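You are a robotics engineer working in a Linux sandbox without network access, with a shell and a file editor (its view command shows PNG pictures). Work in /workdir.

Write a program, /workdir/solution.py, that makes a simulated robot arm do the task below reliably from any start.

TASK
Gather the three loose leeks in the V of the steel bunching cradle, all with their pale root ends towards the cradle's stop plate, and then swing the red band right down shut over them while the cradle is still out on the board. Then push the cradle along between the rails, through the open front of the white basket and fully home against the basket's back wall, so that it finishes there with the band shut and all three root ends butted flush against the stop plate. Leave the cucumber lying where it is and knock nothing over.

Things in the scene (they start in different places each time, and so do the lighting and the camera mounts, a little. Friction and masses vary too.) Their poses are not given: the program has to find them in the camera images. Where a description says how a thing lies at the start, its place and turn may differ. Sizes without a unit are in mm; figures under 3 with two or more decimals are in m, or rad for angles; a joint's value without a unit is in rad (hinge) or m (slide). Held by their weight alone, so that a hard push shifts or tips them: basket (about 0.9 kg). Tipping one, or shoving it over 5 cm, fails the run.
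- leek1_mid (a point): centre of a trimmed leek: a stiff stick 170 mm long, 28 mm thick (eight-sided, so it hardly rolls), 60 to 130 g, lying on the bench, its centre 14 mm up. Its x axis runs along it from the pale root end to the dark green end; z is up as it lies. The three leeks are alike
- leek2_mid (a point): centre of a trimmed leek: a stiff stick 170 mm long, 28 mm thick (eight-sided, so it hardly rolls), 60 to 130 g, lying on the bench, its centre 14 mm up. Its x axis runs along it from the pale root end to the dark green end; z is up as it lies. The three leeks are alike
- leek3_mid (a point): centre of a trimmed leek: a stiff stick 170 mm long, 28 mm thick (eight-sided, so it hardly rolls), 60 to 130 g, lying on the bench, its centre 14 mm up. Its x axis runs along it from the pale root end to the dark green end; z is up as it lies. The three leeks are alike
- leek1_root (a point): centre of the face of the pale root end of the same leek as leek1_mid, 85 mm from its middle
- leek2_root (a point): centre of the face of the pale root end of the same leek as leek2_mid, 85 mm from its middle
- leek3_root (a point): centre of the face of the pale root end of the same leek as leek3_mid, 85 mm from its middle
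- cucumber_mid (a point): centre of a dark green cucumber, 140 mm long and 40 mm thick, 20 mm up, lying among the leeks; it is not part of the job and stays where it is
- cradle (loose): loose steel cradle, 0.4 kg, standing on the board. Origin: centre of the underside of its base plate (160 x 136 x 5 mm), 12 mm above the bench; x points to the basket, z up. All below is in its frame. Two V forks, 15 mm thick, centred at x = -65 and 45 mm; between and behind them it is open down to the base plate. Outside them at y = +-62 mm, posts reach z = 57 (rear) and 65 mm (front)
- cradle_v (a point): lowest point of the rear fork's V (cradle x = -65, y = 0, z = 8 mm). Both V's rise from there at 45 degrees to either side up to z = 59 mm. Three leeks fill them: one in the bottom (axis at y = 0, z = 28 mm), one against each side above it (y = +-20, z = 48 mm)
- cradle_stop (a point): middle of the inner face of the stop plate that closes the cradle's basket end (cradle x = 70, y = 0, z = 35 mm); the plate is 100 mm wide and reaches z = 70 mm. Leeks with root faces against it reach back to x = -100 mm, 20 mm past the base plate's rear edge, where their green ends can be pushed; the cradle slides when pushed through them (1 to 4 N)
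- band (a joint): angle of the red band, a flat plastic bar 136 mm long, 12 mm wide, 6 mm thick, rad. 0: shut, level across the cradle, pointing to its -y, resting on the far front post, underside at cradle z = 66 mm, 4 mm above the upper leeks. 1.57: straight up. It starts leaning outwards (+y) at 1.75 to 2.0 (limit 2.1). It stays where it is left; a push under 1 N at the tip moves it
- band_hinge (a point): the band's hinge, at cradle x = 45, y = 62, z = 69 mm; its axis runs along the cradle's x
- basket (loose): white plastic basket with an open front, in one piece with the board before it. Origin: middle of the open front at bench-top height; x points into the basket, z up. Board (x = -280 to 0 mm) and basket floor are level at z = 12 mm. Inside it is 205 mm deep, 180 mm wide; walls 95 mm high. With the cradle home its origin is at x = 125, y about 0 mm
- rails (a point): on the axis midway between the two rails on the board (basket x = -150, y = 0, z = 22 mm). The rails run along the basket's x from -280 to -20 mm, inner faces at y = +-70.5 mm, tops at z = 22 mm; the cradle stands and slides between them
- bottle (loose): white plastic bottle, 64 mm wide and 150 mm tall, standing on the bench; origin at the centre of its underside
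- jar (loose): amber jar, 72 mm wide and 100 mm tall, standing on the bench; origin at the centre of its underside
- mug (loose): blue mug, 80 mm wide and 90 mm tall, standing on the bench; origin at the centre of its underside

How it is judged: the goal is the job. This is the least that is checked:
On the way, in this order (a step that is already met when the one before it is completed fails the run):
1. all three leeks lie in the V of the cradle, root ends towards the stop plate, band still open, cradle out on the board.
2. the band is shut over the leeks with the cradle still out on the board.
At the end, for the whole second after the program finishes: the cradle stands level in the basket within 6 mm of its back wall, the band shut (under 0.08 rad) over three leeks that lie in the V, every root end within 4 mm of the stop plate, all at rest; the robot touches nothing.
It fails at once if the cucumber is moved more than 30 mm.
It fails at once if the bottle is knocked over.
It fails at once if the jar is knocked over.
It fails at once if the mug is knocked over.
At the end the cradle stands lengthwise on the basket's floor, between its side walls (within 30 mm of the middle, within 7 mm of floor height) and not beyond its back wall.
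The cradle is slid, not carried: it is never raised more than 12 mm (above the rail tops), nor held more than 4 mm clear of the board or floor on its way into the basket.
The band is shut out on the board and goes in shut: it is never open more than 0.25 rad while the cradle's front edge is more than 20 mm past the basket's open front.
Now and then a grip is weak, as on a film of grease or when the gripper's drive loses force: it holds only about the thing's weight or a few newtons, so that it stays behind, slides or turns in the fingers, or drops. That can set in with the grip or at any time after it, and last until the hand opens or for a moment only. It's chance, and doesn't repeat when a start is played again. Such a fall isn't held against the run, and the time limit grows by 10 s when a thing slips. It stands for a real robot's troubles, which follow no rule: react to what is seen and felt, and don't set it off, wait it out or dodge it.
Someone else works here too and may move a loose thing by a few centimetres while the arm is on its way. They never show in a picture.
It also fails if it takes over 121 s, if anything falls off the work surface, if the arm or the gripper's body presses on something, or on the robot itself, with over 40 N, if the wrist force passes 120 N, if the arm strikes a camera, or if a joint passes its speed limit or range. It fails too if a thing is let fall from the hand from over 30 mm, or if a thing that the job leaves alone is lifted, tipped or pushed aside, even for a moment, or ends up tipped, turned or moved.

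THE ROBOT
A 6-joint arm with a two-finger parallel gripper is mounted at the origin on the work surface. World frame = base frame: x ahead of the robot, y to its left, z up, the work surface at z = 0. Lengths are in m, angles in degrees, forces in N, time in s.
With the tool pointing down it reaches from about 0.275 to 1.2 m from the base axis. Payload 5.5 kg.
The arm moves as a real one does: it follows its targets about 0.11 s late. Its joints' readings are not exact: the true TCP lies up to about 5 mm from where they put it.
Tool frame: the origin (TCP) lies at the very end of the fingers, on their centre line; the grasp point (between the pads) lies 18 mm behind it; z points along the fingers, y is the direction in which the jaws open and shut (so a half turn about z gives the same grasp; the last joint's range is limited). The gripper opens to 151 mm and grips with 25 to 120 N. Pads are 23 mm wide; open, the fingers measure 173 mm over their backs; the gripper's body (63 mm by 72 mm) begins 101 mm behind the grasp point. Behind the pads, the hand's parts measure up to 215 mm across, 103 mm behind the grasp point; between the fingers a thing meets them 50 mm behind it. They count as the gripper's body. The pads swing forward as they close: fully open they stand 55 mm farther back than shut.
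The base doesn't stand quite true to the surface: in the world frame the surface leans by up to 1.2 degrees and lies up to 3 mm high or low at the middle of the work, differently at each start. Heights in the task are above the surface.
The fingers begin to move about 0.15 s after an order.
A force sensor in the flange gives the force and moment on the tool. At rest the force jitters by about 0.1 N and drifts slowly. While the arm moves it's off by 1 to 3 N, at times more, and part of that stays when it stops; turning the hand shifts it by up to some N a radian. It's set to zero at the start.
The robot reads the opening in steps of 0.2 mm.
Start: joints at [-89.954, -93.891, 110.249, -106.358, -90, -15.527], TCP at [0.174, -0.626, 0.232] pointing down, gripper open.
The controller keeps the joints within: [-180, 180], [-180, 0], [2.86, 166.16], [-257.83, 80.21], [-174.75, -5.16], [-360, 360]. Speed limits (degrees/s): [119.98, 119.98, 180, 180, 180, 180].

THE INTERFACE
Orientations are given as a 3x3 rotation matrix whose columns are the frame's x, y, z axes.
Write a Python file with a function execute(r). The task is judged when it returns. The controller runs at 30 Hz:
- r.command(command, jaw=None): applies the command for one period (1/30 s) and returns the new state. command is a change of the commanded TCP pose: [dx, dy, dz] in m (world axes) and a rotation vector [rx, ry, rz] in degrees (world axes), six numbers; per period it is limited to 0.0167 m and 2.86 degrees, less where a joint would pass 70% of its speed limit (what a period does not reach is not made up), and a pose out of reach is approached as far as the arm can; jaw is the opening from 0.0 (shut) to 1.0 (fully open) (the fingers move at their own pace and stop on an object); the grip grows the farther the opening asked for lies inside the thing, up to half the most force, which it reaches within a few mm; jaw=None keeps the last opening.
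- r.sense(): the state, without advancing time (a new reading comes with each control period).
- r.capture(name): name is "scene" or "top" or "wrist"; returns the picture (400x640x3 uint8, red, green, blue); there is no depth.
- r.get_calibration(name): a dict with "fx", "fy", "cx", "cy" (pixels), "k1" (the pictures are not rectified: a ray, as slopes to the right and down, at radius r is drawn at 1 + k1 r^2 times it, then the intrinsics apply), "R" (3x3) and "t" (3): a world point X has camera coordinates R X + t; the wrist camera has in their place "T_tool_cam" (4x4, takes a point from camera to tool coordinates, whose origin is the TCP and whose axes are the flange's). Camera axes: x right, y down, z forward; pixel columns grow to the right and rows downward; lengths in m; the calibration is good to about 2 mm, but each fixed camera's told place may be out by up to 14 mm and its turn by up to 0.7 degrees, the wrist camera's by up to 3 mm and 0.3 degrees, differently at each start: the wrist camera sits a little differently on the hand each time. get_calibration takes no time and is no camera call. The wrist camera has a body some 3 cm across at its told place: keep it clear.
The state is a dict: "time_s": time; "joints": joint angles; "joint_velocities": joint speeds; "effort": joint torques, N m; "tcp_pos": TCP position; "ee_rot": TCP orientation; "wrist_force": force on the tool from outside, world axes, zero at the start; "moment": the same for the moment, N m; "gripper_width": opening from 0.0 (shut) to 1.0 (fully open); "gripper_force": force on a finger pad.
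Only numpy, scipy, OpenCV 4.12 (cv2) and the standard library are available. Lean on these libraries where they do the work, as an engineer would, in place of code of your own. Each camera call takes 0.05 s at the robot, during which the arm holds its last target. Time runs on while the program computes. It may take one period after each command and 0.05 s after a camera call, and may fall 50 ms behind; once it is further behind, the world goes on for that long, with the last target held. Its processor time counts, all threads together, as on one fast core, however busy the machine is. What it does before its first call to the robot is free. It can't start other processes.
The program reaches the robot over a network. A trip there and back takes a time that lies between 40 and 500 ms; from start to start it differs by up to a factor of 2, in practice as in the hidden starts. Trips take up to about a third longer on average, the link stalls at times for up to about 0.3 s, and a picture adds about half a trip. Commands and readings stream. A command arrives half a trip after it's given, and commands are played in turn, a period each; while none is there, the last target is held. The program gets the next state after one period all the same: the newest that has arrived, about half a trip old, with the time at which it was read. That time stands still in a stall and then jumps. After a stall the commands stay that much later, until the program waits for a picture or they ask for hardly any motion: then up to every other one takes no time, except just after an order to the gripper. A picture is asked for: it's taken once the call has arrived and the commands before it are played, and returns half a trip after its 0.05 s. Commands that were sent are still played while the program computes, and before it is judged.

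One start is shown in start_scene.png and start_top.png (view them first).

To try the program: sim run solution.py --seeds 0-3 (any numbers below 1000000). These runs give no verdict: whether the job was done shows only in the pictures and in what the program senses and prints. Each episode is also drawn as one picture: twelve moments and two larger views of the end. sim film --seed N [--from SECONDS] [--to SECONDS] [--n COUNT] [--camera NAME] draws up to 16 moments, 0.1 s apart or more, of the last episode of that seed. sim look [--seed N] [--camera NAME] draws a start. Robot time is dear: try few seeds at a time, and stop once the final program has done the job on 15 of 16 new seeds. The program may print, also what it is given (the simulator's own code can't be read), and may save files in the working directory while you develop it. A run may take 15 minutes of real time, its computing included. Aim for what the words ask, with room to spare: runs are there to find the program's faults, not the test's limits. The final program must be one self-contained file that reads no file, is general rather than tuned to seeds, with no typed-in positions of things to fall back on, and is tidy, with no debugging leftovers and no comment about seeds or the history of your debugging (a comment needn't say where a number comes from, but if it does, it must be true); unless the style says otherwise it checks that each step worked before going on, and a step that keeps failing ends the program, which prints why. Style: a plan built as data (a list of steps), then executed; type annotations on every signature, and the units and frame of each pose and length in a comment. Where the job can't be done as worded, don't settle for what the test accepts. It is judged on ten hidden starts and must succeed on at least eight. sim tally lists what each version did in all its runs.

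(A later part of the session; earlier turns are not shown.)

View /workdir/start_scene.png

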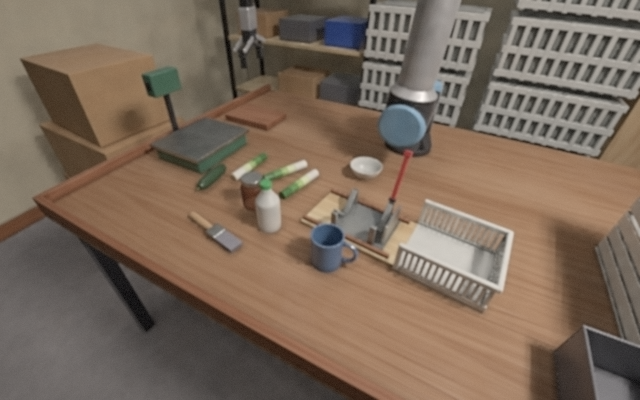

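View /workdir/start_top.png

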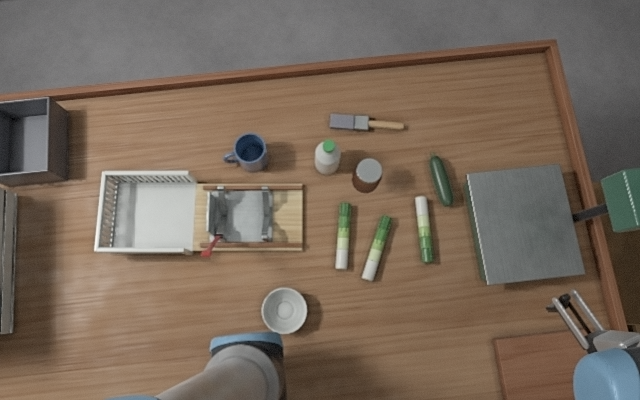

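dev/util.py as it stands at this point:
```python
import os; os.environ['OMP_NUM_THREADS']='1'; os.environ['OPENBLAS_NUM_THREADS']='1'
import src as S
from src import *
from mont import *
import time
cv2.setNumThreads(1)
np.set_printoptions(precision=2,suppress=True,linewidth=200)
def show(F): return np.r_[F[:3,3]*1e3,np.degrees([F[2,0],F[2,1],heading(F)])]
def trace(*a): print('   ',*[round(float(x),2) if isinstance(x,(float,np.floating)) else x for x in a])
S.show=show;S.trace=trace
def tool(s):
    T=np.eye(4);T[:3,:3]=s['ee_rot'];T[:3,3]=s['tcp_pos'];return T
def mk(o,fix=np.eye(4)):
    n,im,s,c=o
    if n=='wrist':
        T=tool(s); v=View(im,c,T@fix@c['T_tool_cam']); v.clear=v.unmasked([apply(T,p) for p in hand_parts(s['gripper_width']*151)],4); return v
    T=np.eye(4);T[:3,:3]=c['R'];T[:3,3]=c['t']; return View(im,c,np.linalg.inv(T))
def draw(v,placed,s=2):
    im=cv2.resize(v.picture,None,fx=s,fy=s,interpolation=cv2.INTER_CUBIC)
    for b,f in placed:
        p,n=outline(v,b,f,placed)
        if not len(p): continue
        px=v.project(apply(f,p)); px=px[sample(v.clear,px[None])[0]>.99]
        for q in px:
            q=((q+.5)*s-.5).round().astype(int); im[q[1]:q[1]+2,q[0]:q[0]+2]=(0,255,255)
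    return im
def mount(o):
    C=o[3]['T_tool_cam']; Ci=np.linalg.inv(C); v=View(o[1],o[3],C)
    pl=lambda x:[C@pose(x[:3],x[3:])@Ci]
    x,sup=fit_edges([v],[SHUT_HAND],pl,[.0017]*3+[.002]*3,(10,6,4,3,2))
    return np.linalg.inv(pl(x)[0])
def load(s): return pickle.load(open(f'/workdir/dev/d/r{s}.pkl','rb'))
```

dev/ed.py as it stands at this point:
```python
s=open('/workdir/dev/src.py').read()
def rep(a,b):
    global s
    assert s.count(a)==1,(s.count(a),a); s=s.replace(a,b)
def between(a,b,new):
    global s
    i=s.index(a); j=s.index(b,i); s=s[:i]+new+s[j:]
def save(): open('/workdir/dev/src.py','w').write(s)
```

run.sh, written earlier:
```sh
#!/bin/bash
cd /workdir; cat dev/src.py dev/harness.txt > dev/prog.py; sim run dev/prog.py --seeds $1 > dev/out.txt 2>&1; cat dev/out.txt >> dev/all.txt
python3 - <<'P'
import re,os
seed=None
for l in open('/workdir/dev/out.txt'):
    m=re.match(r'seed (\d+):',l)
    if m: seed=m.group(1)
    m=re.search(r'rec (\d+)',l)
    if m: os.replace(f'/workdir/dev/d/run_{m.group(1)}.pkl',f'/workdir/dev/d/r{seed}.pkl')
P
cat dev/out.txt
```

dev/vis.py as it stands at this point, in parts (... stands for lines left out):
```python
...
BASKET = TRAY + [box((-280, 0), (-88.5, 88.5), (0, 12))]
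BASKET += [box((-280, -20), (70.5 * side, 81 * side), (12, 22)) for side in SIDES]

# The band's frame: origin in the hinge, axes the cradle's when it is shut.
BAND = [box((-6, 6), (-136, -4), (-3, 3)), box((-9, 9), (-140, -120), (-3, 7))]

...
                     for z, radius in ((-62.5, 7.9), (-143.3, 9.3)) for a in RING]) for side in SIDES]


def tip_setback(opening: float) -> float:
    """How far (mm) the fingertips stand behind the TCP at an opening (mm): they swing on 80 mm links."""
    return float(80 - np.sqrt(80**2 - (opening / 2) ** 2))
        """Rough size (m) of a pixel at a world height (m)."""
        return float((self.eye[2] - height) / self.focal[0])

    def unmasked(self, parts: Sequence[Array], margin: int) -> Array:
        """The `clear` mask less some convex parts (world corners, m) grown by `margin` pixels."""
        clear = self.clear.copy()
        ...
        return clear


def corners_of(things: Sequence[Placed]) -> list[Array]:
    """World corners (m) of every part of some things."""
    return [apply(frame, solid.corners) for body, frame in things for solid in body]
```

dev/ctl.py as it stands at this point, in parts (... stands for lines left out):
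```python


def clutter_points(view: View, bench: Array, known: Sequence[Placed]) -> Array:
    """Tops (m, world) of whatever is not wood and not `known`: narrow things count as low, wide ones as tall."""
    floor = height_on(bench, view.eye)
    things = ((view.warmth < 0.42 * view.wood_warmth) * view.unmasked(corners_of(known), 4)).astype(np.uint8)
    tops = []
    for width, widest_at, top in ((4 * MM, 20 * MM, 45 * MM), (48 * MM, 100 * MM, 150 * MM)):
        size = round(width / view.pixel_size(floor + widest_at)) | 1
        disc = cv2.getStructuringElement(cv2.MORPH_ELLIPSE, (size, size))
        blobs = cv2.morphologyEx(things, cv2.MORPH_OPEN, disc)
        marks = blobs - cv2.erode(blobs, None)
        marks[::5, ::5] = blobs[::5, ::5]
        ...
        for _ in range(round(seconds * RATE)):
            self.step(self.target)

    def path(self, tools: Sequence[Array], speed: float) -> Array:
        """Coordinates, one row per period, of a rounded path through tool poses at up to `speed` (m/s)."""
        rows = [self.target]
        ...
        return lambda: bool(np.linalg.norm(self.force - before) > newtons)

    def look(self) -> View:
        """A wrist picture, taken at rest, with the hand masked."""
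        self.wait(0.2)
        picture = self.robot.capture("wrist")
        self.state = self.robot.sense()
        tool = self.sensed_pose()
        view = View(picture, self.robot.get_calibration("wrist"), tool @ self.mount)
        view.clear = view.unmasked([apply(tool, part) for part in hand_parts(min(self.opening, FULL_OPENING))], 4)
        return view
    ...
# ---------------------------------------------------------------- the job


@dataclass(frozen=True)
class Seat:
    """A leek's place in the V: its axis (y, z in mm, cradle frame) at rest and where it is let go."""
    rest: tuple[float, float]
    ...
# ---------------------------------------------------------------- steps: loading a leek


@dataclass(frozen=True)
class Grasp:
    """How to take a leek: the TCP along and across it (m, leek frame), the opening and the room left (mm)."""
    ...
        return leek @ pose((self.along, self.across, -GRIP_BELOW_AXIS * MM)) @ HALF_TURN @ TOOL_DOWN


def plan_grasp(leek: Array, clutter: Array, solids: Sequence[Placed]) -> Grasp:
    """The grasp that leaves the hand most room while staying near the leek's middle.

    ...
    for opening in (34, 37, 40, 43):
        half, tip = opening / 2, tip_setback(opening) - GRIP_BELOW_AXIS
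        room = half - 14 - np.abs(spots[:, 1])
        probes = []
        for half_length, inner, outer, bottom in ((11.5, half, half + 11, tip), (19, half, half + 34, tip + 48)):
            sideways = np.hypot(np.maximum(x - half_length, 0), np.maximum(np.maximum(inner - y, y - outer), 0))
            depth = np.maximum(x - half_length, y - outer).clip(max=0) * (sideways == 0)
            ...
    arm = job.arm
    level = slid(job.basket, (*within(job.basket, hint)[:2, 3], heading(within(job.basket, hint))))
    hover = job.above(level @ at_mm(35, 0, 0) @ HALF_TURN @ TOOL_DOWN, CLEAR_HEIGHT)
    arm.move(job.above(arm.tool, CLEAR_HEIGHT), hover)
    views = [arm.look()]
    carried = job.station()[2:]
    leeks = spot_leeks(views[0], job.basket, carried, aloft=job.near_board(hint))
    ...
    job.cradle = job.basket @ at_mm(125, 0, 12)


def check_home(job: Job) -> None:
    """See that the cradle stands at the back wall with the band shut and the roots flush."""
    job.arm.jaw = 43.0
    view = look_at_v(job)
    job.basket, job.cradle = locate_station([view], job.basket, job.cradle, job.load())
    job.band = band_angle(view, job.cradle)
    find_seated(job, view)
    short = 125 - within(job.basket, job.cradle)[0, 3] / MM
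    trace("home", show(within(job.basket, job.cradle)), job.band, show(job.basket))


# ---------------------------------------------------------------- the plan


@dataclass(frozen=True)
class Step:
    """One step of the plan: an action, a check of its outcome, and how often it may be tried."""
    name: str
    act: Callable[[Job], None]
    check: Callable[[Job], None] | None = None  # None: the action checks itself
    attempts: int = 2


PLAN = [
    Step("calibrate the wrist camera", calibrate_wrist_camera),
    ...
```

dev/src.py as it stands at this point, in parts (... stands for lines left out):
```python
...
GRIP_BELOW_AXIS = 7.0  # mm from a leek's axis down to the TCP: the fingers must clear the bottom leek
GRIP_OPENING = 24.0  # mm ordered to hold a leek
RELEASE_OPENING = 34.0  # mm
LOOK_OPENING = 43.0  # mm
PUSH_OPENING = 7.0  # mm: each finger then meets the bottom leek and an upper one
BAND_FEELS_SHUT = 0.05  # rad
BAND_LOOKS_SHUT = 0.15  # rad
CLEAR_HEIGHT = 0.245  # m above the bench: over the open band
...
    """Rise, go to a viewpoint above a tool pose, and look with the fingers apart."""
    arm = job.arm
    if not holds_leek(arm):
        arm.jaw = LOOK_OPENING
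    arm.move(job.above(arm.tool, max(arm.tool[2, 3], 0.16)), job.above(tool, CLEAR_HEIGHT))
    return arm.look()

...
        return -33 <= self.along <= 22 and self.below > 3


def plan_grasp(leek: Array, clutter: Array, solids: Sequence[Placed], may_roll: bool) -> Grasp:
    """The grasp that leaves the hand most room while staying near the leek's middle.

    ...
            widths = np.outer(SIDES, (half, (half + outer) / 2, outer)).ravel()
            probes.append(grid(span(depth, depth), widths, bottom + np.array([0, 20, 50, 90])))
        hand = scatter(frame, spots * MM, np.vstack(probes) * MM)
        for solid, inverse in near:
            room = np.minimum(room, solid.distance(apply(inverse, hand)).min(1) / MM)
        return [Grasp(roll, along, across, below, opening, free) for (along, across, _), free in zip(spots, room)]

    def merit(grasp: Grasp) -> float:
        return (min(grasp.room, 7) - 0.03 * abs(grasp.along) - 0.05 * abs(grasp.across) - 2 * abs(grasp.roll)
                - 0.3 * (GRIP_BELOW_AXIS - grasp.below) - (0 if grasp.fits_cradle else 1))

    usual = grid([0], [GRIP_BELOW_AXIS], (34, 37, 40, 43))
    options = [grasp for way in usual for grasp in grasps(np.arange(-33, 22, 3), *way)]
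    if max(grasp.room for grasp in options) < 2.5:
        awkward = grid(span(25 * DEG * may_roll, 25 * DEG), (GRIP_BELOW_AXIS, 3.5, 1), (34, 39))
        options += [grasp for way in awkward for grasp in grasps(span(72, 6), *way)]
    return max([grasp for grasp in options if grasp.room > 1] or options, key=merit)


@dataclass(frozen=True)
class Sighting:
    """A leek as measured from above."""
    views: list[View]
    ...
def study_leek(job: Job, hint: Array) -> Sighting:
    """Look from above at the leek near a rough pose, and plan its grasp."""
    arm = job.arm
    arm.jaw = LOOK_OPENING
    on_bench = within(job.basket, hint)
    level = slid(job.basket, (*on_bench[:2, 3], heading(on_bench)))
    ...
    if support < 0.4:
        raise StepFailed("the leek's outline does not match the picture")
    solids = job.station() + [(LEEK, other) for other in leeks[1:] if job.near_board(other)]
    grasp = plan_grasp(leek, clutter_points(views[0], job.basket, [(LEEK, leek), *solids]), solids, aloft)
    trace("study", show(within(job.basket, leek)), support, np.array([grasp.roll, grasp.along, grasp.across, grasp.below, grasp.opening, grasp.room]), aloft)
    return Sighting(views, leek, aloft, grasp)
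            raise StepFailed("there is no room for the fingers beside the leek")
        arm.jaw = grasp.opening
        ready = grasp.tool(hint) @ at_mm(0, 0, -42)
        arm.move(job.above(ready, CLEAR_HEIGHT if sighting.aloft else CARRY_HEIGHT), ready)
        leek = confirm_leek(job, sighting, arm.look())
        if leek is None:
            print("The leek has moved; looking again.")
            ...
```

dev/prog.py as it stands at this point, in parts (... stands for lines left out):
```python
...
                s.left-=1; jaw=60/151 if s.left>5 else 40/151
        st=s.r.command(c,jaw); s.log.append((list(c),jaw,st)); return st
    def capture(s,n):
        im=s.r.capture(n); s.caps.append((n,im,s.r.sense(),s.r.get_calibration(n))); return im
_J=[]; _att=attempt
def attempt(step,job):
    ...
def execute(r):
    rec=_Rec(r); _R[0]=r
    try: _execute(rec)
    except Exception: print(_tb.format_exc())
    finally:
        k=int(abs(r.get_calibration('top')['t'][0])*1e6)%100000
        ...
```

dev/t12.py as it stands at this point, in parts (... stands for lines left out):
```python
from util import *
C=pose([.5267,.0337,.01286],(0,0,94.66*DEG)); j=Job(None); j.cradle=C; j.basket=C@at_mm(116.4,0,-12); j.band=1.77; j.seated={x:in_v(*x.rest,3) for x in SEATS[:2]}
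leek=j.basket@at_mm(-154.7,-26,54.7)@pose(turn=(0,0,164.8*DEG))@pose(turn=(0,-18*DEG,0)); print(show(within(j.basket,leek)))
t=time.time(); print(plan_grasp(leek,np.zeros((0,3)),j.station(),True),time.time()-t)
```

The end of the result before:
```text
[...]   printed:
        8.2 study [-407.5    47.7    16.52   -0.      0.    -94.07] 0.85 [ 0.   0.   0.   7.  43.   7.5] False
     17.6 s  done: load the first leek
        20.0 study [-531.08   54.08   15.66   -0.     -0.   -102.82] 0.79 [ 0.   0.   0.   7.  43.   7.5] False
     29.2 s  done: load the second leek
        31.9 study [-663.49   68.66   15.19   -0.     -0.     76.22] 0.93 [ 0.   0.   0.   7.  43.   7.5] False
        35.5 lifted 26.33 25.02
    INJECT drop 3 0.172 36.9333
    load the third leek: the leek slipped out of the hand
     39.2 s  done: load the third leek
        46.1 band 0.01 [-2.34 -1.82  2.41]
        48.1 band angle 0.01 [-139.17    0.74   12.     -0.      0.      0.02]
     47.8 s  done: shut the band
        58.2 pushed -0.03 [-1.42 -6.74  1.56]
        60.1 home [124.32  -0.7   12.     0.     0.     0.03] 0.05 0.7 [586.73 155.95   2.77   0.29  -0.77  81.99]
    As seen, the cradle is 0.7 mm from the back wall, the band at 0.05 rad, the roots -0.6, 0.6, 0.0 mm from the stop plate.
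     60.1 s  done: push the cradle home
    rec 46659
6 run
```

```bash
cd /workdir/dev; grep -A50 "^seed 16" out.txt | sed -n '22,32p'; ls d | grep -E "r16|run_"; grep "seed 16 drawn" out.txt; cd ..; sim film --seed 16 --from 33 --to 36.6 --n 6 --camera wrist; cd dev; python3 -c "
from util import *
caps,log=load(14); up=lambda im:cv2.resize(im[0:230,190:470],None,fx=3,fy=3,interpolation=cv2.INTER_CUBIC)
mont([up(caps[-5][1]),up(caps[-3][1]),up(load(15)[0][-1][1]),up(load(18)[0][-1][1])])"
```

View /workdir/m.png

```text
        22.8 close [-0.6   0.78  0.07 -0.   -0.   -0.21] 0.92 0.92
        22.8 final [-513.83   90.49   12.88   -0.     -0.    -89.84]
        24.8 lifted 25.23 41.83
        27.4 in hand [-0.01 -0.4  -0.94 -1.15 -0.    0.04] 0.89 0.9 0.6 25.23
        27.5 track [ 0.75 -0.23 -0.   -0.   -0.   -0.03] [-124.98   -1.21] 0.72 0.71
        31.4 track [-0.63  0.21 -0.    0.   -0.   -0.06] [-125.18   -1.25] 0.73 0.74
        31.4 seat (20, 48) 0.97 0.8 3.04 0.24 0.86
        31.4 seat (0, 28) 0.78 0.95 2.64 0.34 0.15
     31.0 s  done: load the second leek
        33.8 study [-669.84   48.35   11.43   -0.      0.    -97.56] 0.97 [ 0.  72.   0.   7.  39.   5.5] False
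        35.4 close [ 0.55  1.19 -1.72 -0.   -0.   -0.19] 0.82 0.87
seed 16 drawn, picture: /workdir/pics/film_33_16.png
picture: /workdir/pics/part_0_16.png
```

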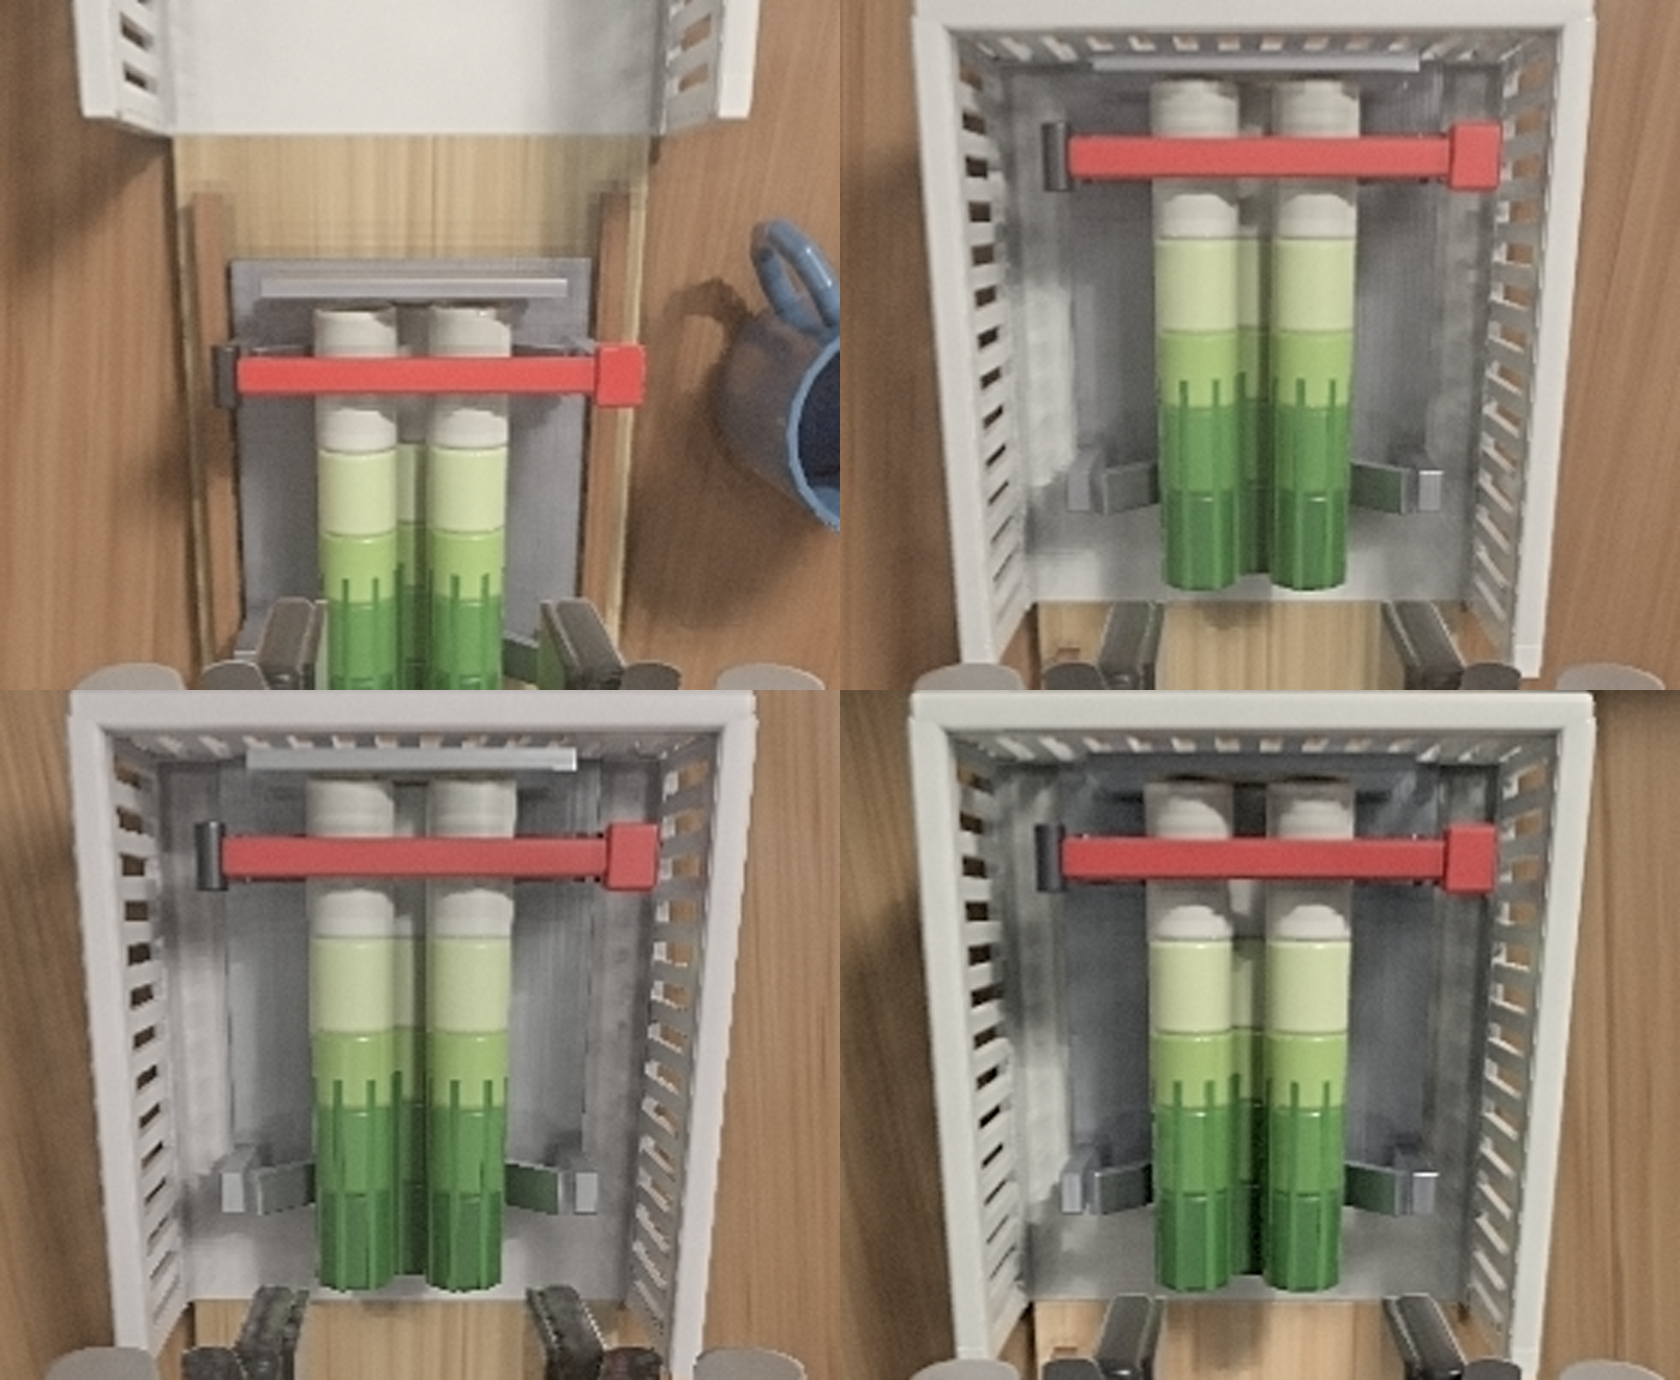

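View /workdir/pics/part_0_16.png

View /workdir/pics/film_33_16.png

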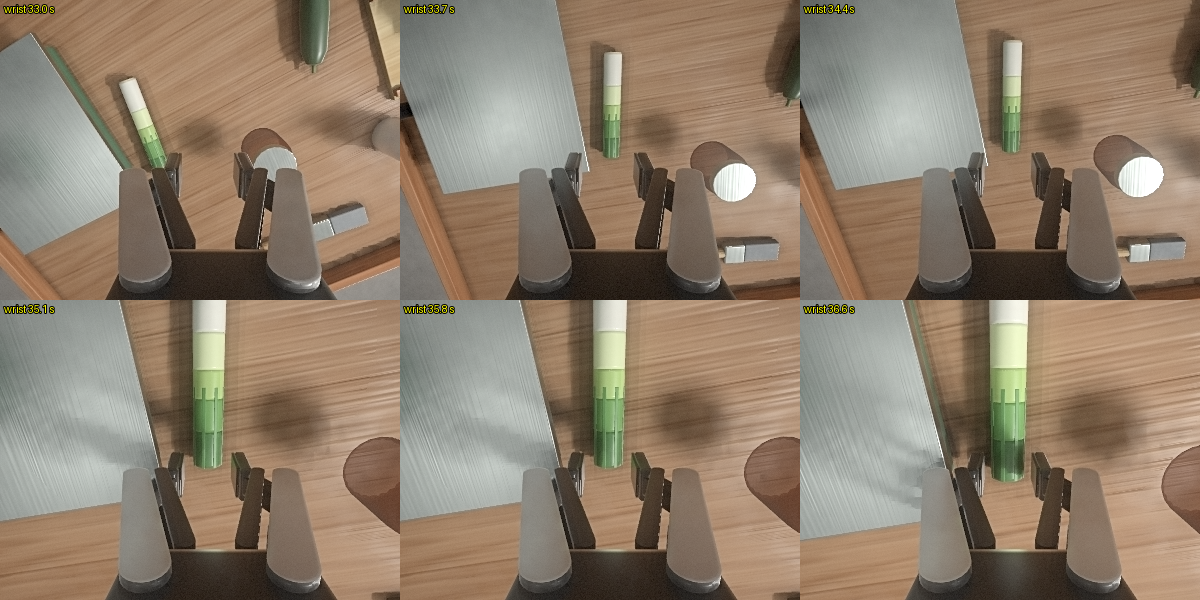

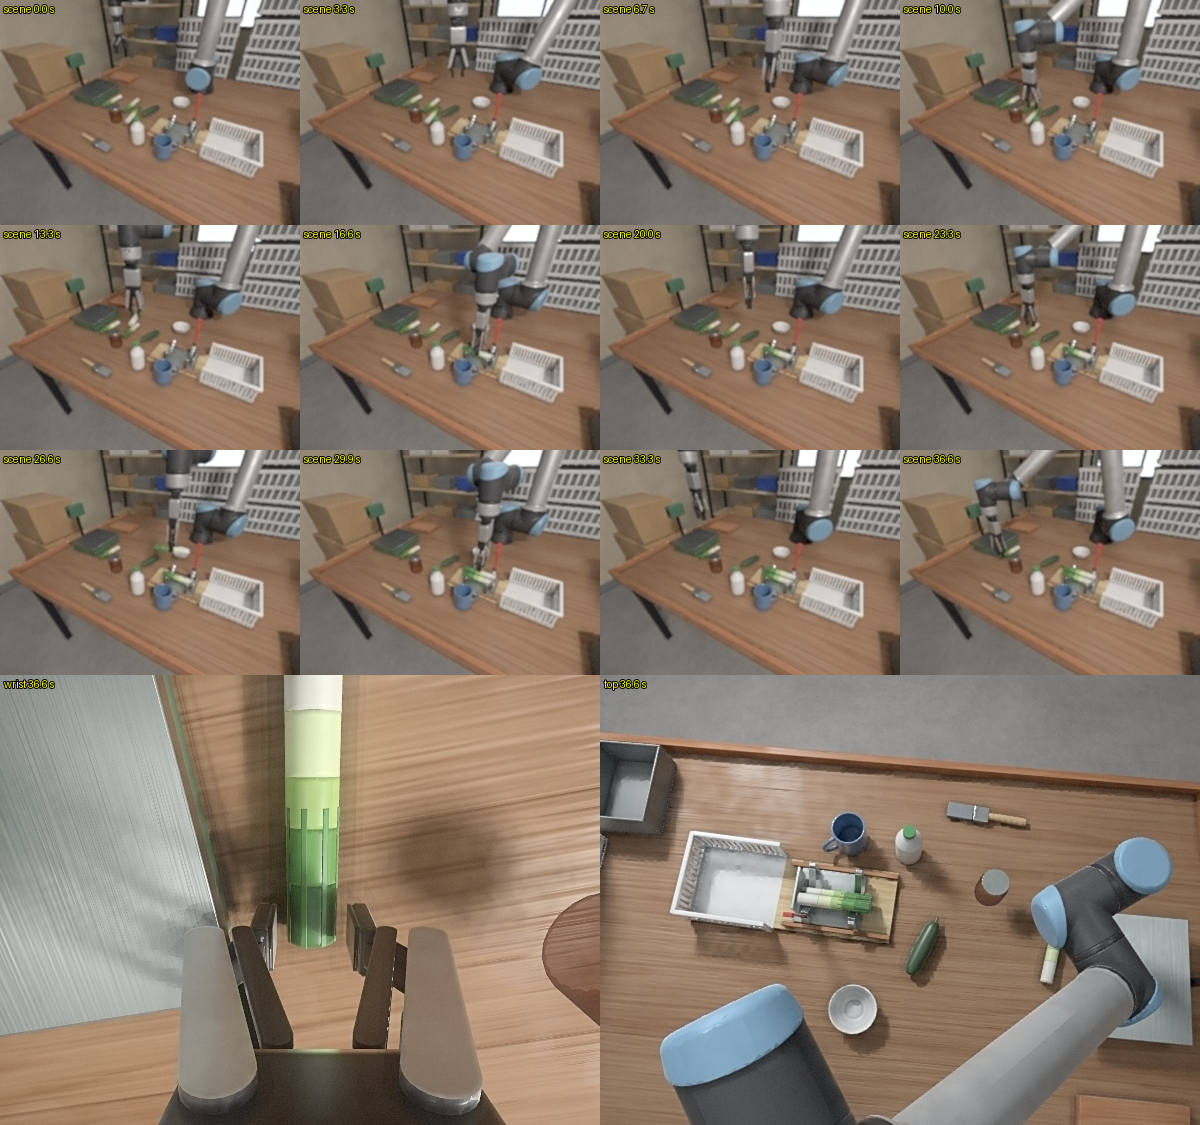

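```bash
cd /workdir/dev; python3 - <<'E'
from ed import *
between("    def unmasked(self","def corners_of",'''    def covered(self, parts: Sequence[Array], margin: int) -> Array:
        """Mask (1 inside) of some convex parts (world corners, m) grown by `margin` pixels."""
        mask = np.zeros_like(self.clear)
        for corners in parts:
            hull = cv2.convexHull(self.project(corners).round().astype(np.int32))
            cv2.fillConvexPoly(mask, hull, 1.0)
            cv2.polylines(mask, [hull], True, 1.0, 2 * margin)
        return mask

    def unmasked(self, parts: Sequence[Array], margin: int) -> Array:
        """The `clear` mask less some convex parts (world corners, m) grown by `margin` pixels."""
        return self.clear * (1 - self.covered(parts, margin))


''')
between("def clutter_points","    tops = []",'''def clutter_points(view: View, bench: Array, known: Sequence[Placed]) -> Array:
    """Tops (m, world) of all that is neither `known` nor seen to be bare wood.

    Narrow things count as low (leeks, the cucumber), wide ones as tall (the jar, the bottle).
    """
    floor = height_on(bench, view.eye)
    bare = is_wood(view) & (view.clear > 0)
    things = (~bare & (view.covered(corners_of(known), 4) == 0)).astype(np.uint8)
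''')
rep("""        self.wait(0.2)
        picture""","""        self.wait(0.2)
        for _ in range(RATE):
            if abs(self.opening - self.jaw) > 8:
                self.step(self.target)
        picture""")
rep('"""A wrist picture, taken at rest, with the hand masked."""','"""A wrist picture, taken with the arm and the fingers at rest, with the hand masked."""')
rep("def plan_grasp(leek: Array, clutter: Array, solids: Sequence[Placed], may_roll: bool)","def plan_grasp(leek: Array, clutter: Array, solids: Sequence[Placed])")
between("        probes = []\n","        for solid, inverse in near",'''        for depth, outer, bottom in ((11.5, half + 11, tip), (19, half + 34, tip + 44)):  # fingers, links
            beyond = np.stack([x - depth, np.maximum(half - y, y - outer)])
            sideways = np.hypot(*beyond.clip(min=0)) + np.maximum(x - depth, y - outer).clip(max=0) * (y > half)
            room = np.minimum(room, np.maximum(sideways, bottom - tops[:, 2]).min(1, initial=np.inf))
        probes = np.vstack([(FINGER_PROBES + (0, half, tip)) * (1, side, 1) for side in SIDES])
        hand = scatter(frame, spots * MM, probes * MM)
''')
rep("def tip_setback",'''# Points on one finger and its link (mm): along the pad's width, outwards from its face, and up from its tip.
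FINGER_PROBES = np.vstack([grid(span(11.5, 11.5), (0, 11), (0, 15, 30)), grid(span(11.5, 11.5), [22], [36]),
                           grid(span(19, 9.5), (15, 34), [46]), grid(span(19, 9.5), [34], (70, 100, 130))])


def tip_setback''')
between("    usual = grid([0]","@dataclass(frozen=True)\nclass Sighting",'''    usual = grid([0], [GRIP_BELOW_AXIS], (34, 37, 40, 43))
    best = max((grasp for way in usual for grasp in grasps(np.arange(-33, 22, 3), *way)), key=merit)
    for way in grid(np.array([0, 12, -12, 25, -25]) * DEG, (GRIP_BELOW_AXIS, 4.5, 1.5), (39, 34)):
        if best.fits_cradle and best.room >= 4:
            break
        best = max([best, *grasps(span(72, 6), *way)], key=merit)
    return best


''')
rep("- (0 if grasp.fits_cradle else 1))","- (0 if grasp.fits_cradle else 1) + 2 * min(grasp.room - 1.5, 0))")
rep("""    arm.jaw = LOOK_OPENING
    on_bench = within""","""    arm.move(job.above(arm.tool, CLEAR_HEIGHT))
    arm.jaw = WIDE_OPENING
    on_bench = within""")
rep("    arm.move(job.above(arm.tool, CLEAR_HEIGHT), hover)\n    views","    arm.move(hover)\n    views")
rep("LOOK_OPENING = 43.0  # mm\n","LOOK_OPENING = 43.0  # mm\nWIDE_OPENING = 100.0  # mm: the fingers then hide nothing beside a leek\n")
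rep("    grasp = plan_grasp(leek, clutter_points(views[0], job.basket, [(LEEK, leek), *solids]), solids, aloft)",
"""    clutter = clutter_points(views[0], job.basket, [(LEEK, leek), *solids])
    grasp = plan_grasp(leek, clutter, [*solids, (BENCH, job.basket if aloft else leek @ at_mm(0, 0, -14))])""")
rep("# The band's frame","BENCH = [box((-2000, 2000), (-2000, 2000), (-100, 0))]\n\n# The band's frame")
rep("""        arm.move(job.above(ready, CLEAR_HEIGHT if sighting.aloft else CARRY_HEIGHT), ready)
""","""        arm.move(job.above(ready, CLEAR_HEIGHT if sighting.aloft else CARRY_HEIGHT))
        arm.settle_fingers()
        arm.move(ready)
""")
rep("""        for _ in range(RATE):
            if abs(self.opening - self.jaw) > 8:
                self.step(self.target)
""","""        self.settle_fingers()
""")
rep("    def path(self",'''    def settle_fingers(self) -> None:
        """Wait, 1.5 s at most, until the fingers are near the opening ordered."""
        for _ in range(round(1.5 * RATE)):
            if abs(self.opening - self.jaw) > 8:
                self.step(self.target)

    def path(self''')
between("def check_home","# ---------------------------------------------------------------- the plan",'''def check_home(job: Job) -> None:
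    """See that the cradle stands at the back wall with the band shut and the roots flush.

    The steel is faint against the basket, so the roots are measured from the back wall: their
    slack is the cradle's distance from home and their own from the stop plate together.
    """
    view = look_from(job, job.over_cradle(-52, 40, 0))
    job.basket, job.cradle, _ = locate_station([view], job.basket, job.cradle, job.load())
    find_seated(job, view)
    if len(job.seated) < 3:
        raise StepFailed("the leeks no longer lie in the V")
    short = 125 - within(job.basket, job.cradle)[0, 3] / MM
    slack = short + max(map(root_gap, job.seated.values()))
    along, across, _ = np.mean([job.seated[seat][:3, 3] for seat in SEATS[1:]], axis=0) / MM
    band = band_angle(view, job.cradle @ at_mm(along + 15 if slack < 3 else 0, across, 0))
    trace("home", show(within(job.basket, job.cradle)), band, slack, show(job.basket))
    if slack > 3:
        raise StepFailed(f"the roots are {slack:.1f} mm short of home")
    if band > BAND_LOOKS_SHUT:
        raise StepFailed(f"the band stands {band:.2f} rad open")


''')
save()
h=open('harness.txt').read()
h=h.replace("im=s.r.capture(n); s.caps.append((n,im,s.r.sense(),s.r.get_calibration(n))); return im","im=s.r.capture(n); s.caps.append((n,im,s.r.sense(),s.r.get_calibration(n))); return im")
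h=h.replace("except Exception: print(_tb.format_exc())","except Exception: print(_tb.format_exc())")
open('harness.txt','w').write(h)
E
sed -i 's/j.station(),True)/j.station()+[(BENCH,j.basket)])/' t12.py; python3 t12.py; for s in 16 2 14; do ./run.sh $s | grep -v -E "lifted 25|drawn|track|done: (find|cal|surv)|mount|overview|survey|close|final"; done
```

```text
[-154.7   -26.     54.7    17.71    0.    164.8 ]
Grasp(roll=np.float64(-0.4363323129985824), along=np.float64(-6.0), across=np.float64(0.0), below=np.float64(4.5), opening=np.float64(39.0), room=np.float64(5.254616800277008)) 2.4819211959838867
seed 16: ran (69.82 s, 4.01 s of it while the program computed)
  peaks (forces smoothed over 0.04 s; joint_speed as a share of its limit): {'wrist_N': 11.69, 'joint_speed': 0.59}; upsets: ['leek1 was moved 20 mm at 10.6 s']
  printed:
        9.2 study [-441.04   10.99   12.57    0.      0.     97.37] 0.84 [ 0.    0.    0.    7.   43.    6.63] False
        15.8 in hand [-0.02 -0.43 -0.49 -1.12  0.   -0.04] 0.89 0.9 0.74 25.23
        20.0 seat (0, 28) 0.98 0.86 2.55 0.22 0.26
     19.7 s  done: load the first leek
        22.6 study [-514.64   90.02   12.91   -0.     -0.    -89.64] 0.97 [ 0.   0.   0.   7.  43.   7.5] False
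        29.4 in hand [-0.05 -0.42 -0.95 -1.26  0.    0.05] 0.88 0.9 0.59 25.23
        33.4 seat (20, 48) 0.97 0.79 3.03 0.66 0.76
        33.4 seat (0, 28) 0.78 0.94 2.55 0.35 0.33
     33.1 s  done: load the second leek
        36.3 study [-669.88   48.21   11.46   -0.      0.    -97.55] 0.94 [-0.21  0.    0.    4.5  39.    5.5 ] False
        43.3 in hand [-0.46 -0.24 -1.27 -1.51  0.   -0.3 ] 0.89 0.91 0.85 25.23
        47.3 seat (20, 48) 0.96 0.81 3.08 0.74 0.88
        47.3 seat (-20, 48) 0.94 0.74 2.91 0.81 0.85
        47.4 seat (0, 28) 0.58 0.62 2.65 0.0 0.0
     47.0 s  done: load the third leek
        54.2 band 0.0 [-0.42  8.87  2.75]
        56.4 band angle -0.0 [-125.96   -1.28   12.     -0.     -0.      0.12]
     56.1 s  done: shut the band
        66.2 pushed -0.06 [0.91 3.66 2.25]
        68.2 seat (20, 48) 0.93 0.82 0.07 0.17 0.75
        68.2 seat (-20, 48) 0.9 0.68 -0.09 0.81 0.57
        68.2 seat (0, 28) 0.56 0.17 -1.05 0.0 0.0
        68.2 home [124.56  -0.9   12.     0.    -0.     0.09] 0.03 0.51 [582.87 144.29  -0.28  -1.13   0.07  87.04]
     68.2 s  done: push the cradle home
    rec 8051
1 run
seed 2: ran (67.31 s, 4.15 s of it while the program computed)
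  peaks (forces smoothed over 0.04 s; joint_speed as a share of its limit): {'wrist_N': 11.18, 'joint_speed': 0.58}; upsets: ['leek1 was moved 19 mm at 9.8 s']
  printed:
        8.6 study [-435.93  -28.79   16.23    0.      0.     99.28] 0.9 [ 0.   0.   0.   7.  43.   7.5] False
        14.9 in hand [ 0.49 -0.11 -1.1  -0.93 -0.    0.14] 0.83 0.83 0.87 25.23
        19.0 seat (0, 28) 0.93 0.86 3.23 0.25 0.04
     18.5 s  done: load the first leek
        21.6 study [-523.1   -80.46   15.4    -0.      0.    -97.22] 0.93 [ 0.   0.   0.   7.  43.   7.5] False
        28.0 in hand [ 0.04 -0.17 -1.17 -1.4   0.   -0.04] 0.82 0.82 0.83 25.23
        31.9 seat (20, 48) 0.89 0.67 3.19 0.07 0.96
        31.9 seat (0, 28) 0.75 0.9 3.17 0.33 0.09
     31.6 s  done: load the second leek
        34.7 study [-659.71  -76.16   14.72   -0.     -0.    -95.32] 0.93 [-0.21  0.    0.    4.5  39.    5.5 ] False
        41.4 in hand [-0.21  0.03 -0.55 -1.79  0.   -0.09] 0.83 0.84 0.81 25.23
        45.3 seat (20, 48) 0.88 0.65 3.25 0.11 1.07
        45.3 seat (-20, 48) 0.87 0.65 2.96 0.42 0.08
        45.3 seat (0, 28) 0.57 0.82 3.39 0.0 0.0
     44.9 s  done: load the third leek
        52.0 band 0.0 [-4.58  2.76  3.34]
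        54.0 band angle -0.01 [-126.93    0.54   12.     -0.     -0.     -0.46]
     53.7 s  done: shut the band
        63.9 pushed -0.58 [-3.93 -2.82  3.83]
        65.8 seat (20, 48) 0.8 0.71 0.21 0.55 0.07
        65.8 seat (-20, 48) 0.78 0.69 -0.13 0.95 0.73
        65.8 seat (0, 28) 0.52 0.43 -1.37 0.0 0.0
        65.8 home [124.32  -0.31  12.    -0.     0.     0.08] 0.02 0.89 [493.99 147.99   2.79   0.41  -0.39  82.61]
     65.8 s  done: push the cradle home
    rec 8271
1 run
seed 14: ran (68.75 s, 4.18 s of it while the program computed)
  peaks (forces smoothed over 0.04 s; joint_speed as a share of its limit): {'wrist_N': 11.14, 'joint_speed': 0.58}
  printed:
        8.9 study [-331.26  125.75   14.51   -0.      0.    -95.22] 0.93 [ 0.   0.   0.   7.  43.   7.5] False
        15.4 in hand [-0.   -0.37 -0.91 -1.25  0.    0.01] 0.86 0.86 0.77 25.23
        19.8 seat (0, 28) 0.96 0.84 2.99 0.08 0.46
     19.2 s  done: load the first leek
        22.1 study [-465.18   89.34   14.04   -0.     -0.   -111.34] 0.9 [ 0.   0.   0.   7.  43.   7.5] False
        28.6 in hand [-0.04 -0.4  -1.39 -1.33  0.    0.  ] 0.85 0.85 0.64 25.23
        32.5 seat (20, 48) 0.95 0.77 2.63 0.04 1.29
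        32.5 seat (0, 28) 0.77 0.8 2.86 0.25 0.12
     32.2 s  done: load the second leek
        35.4 study [-534.87  146.02   13.73    0.      0.     65.5 ] 0.84 [ 0.   0.   0.   7.  43.   7.5] False
        42.3 in hand [ 0.46 -0.29 -1.22 -1.03 -0.    0.11] 0.86 0.86 0.83 25.23
        46.2 seat (20, 48) 0.93 0.75 2.53 0.55 1.46
        46.2 seat (-20, 48) 0.92 0.77 2.74 0.59 0.92
        46.2 seat (0, 28) 0.59 0.59 2.41 0.0 0.0
     45.9 s  done: load the third leek
        53.1 band 0.0 [-0.29  0.98  2.39]
        55.4 band angle 0.01 [-125.22   -0.21   12.      0.     -0.      0.2 ]
     54.8 s  done: shut the band
        65.2 pushed -0.04 [ 1.43 -3.71  1.67]
        67.2 seat (20, 48) 0.91 0.75 0.45 0.59 0.44
        67.2 seat (-20, 48) 0.87 0.68 0.17 0.89 0.19
        67.2 seat (0, 28) 0.56 0.34 0.9 0.0 0.0
        67.2 home [124.72   0.17  12.     0.     0.    -0.08] 0.09 0.73 [575.4  152.71  -2.65  -1.05  -0.55  95.81]
     67.2 s  done: push the cradle home
    rec 72004
1 run
```

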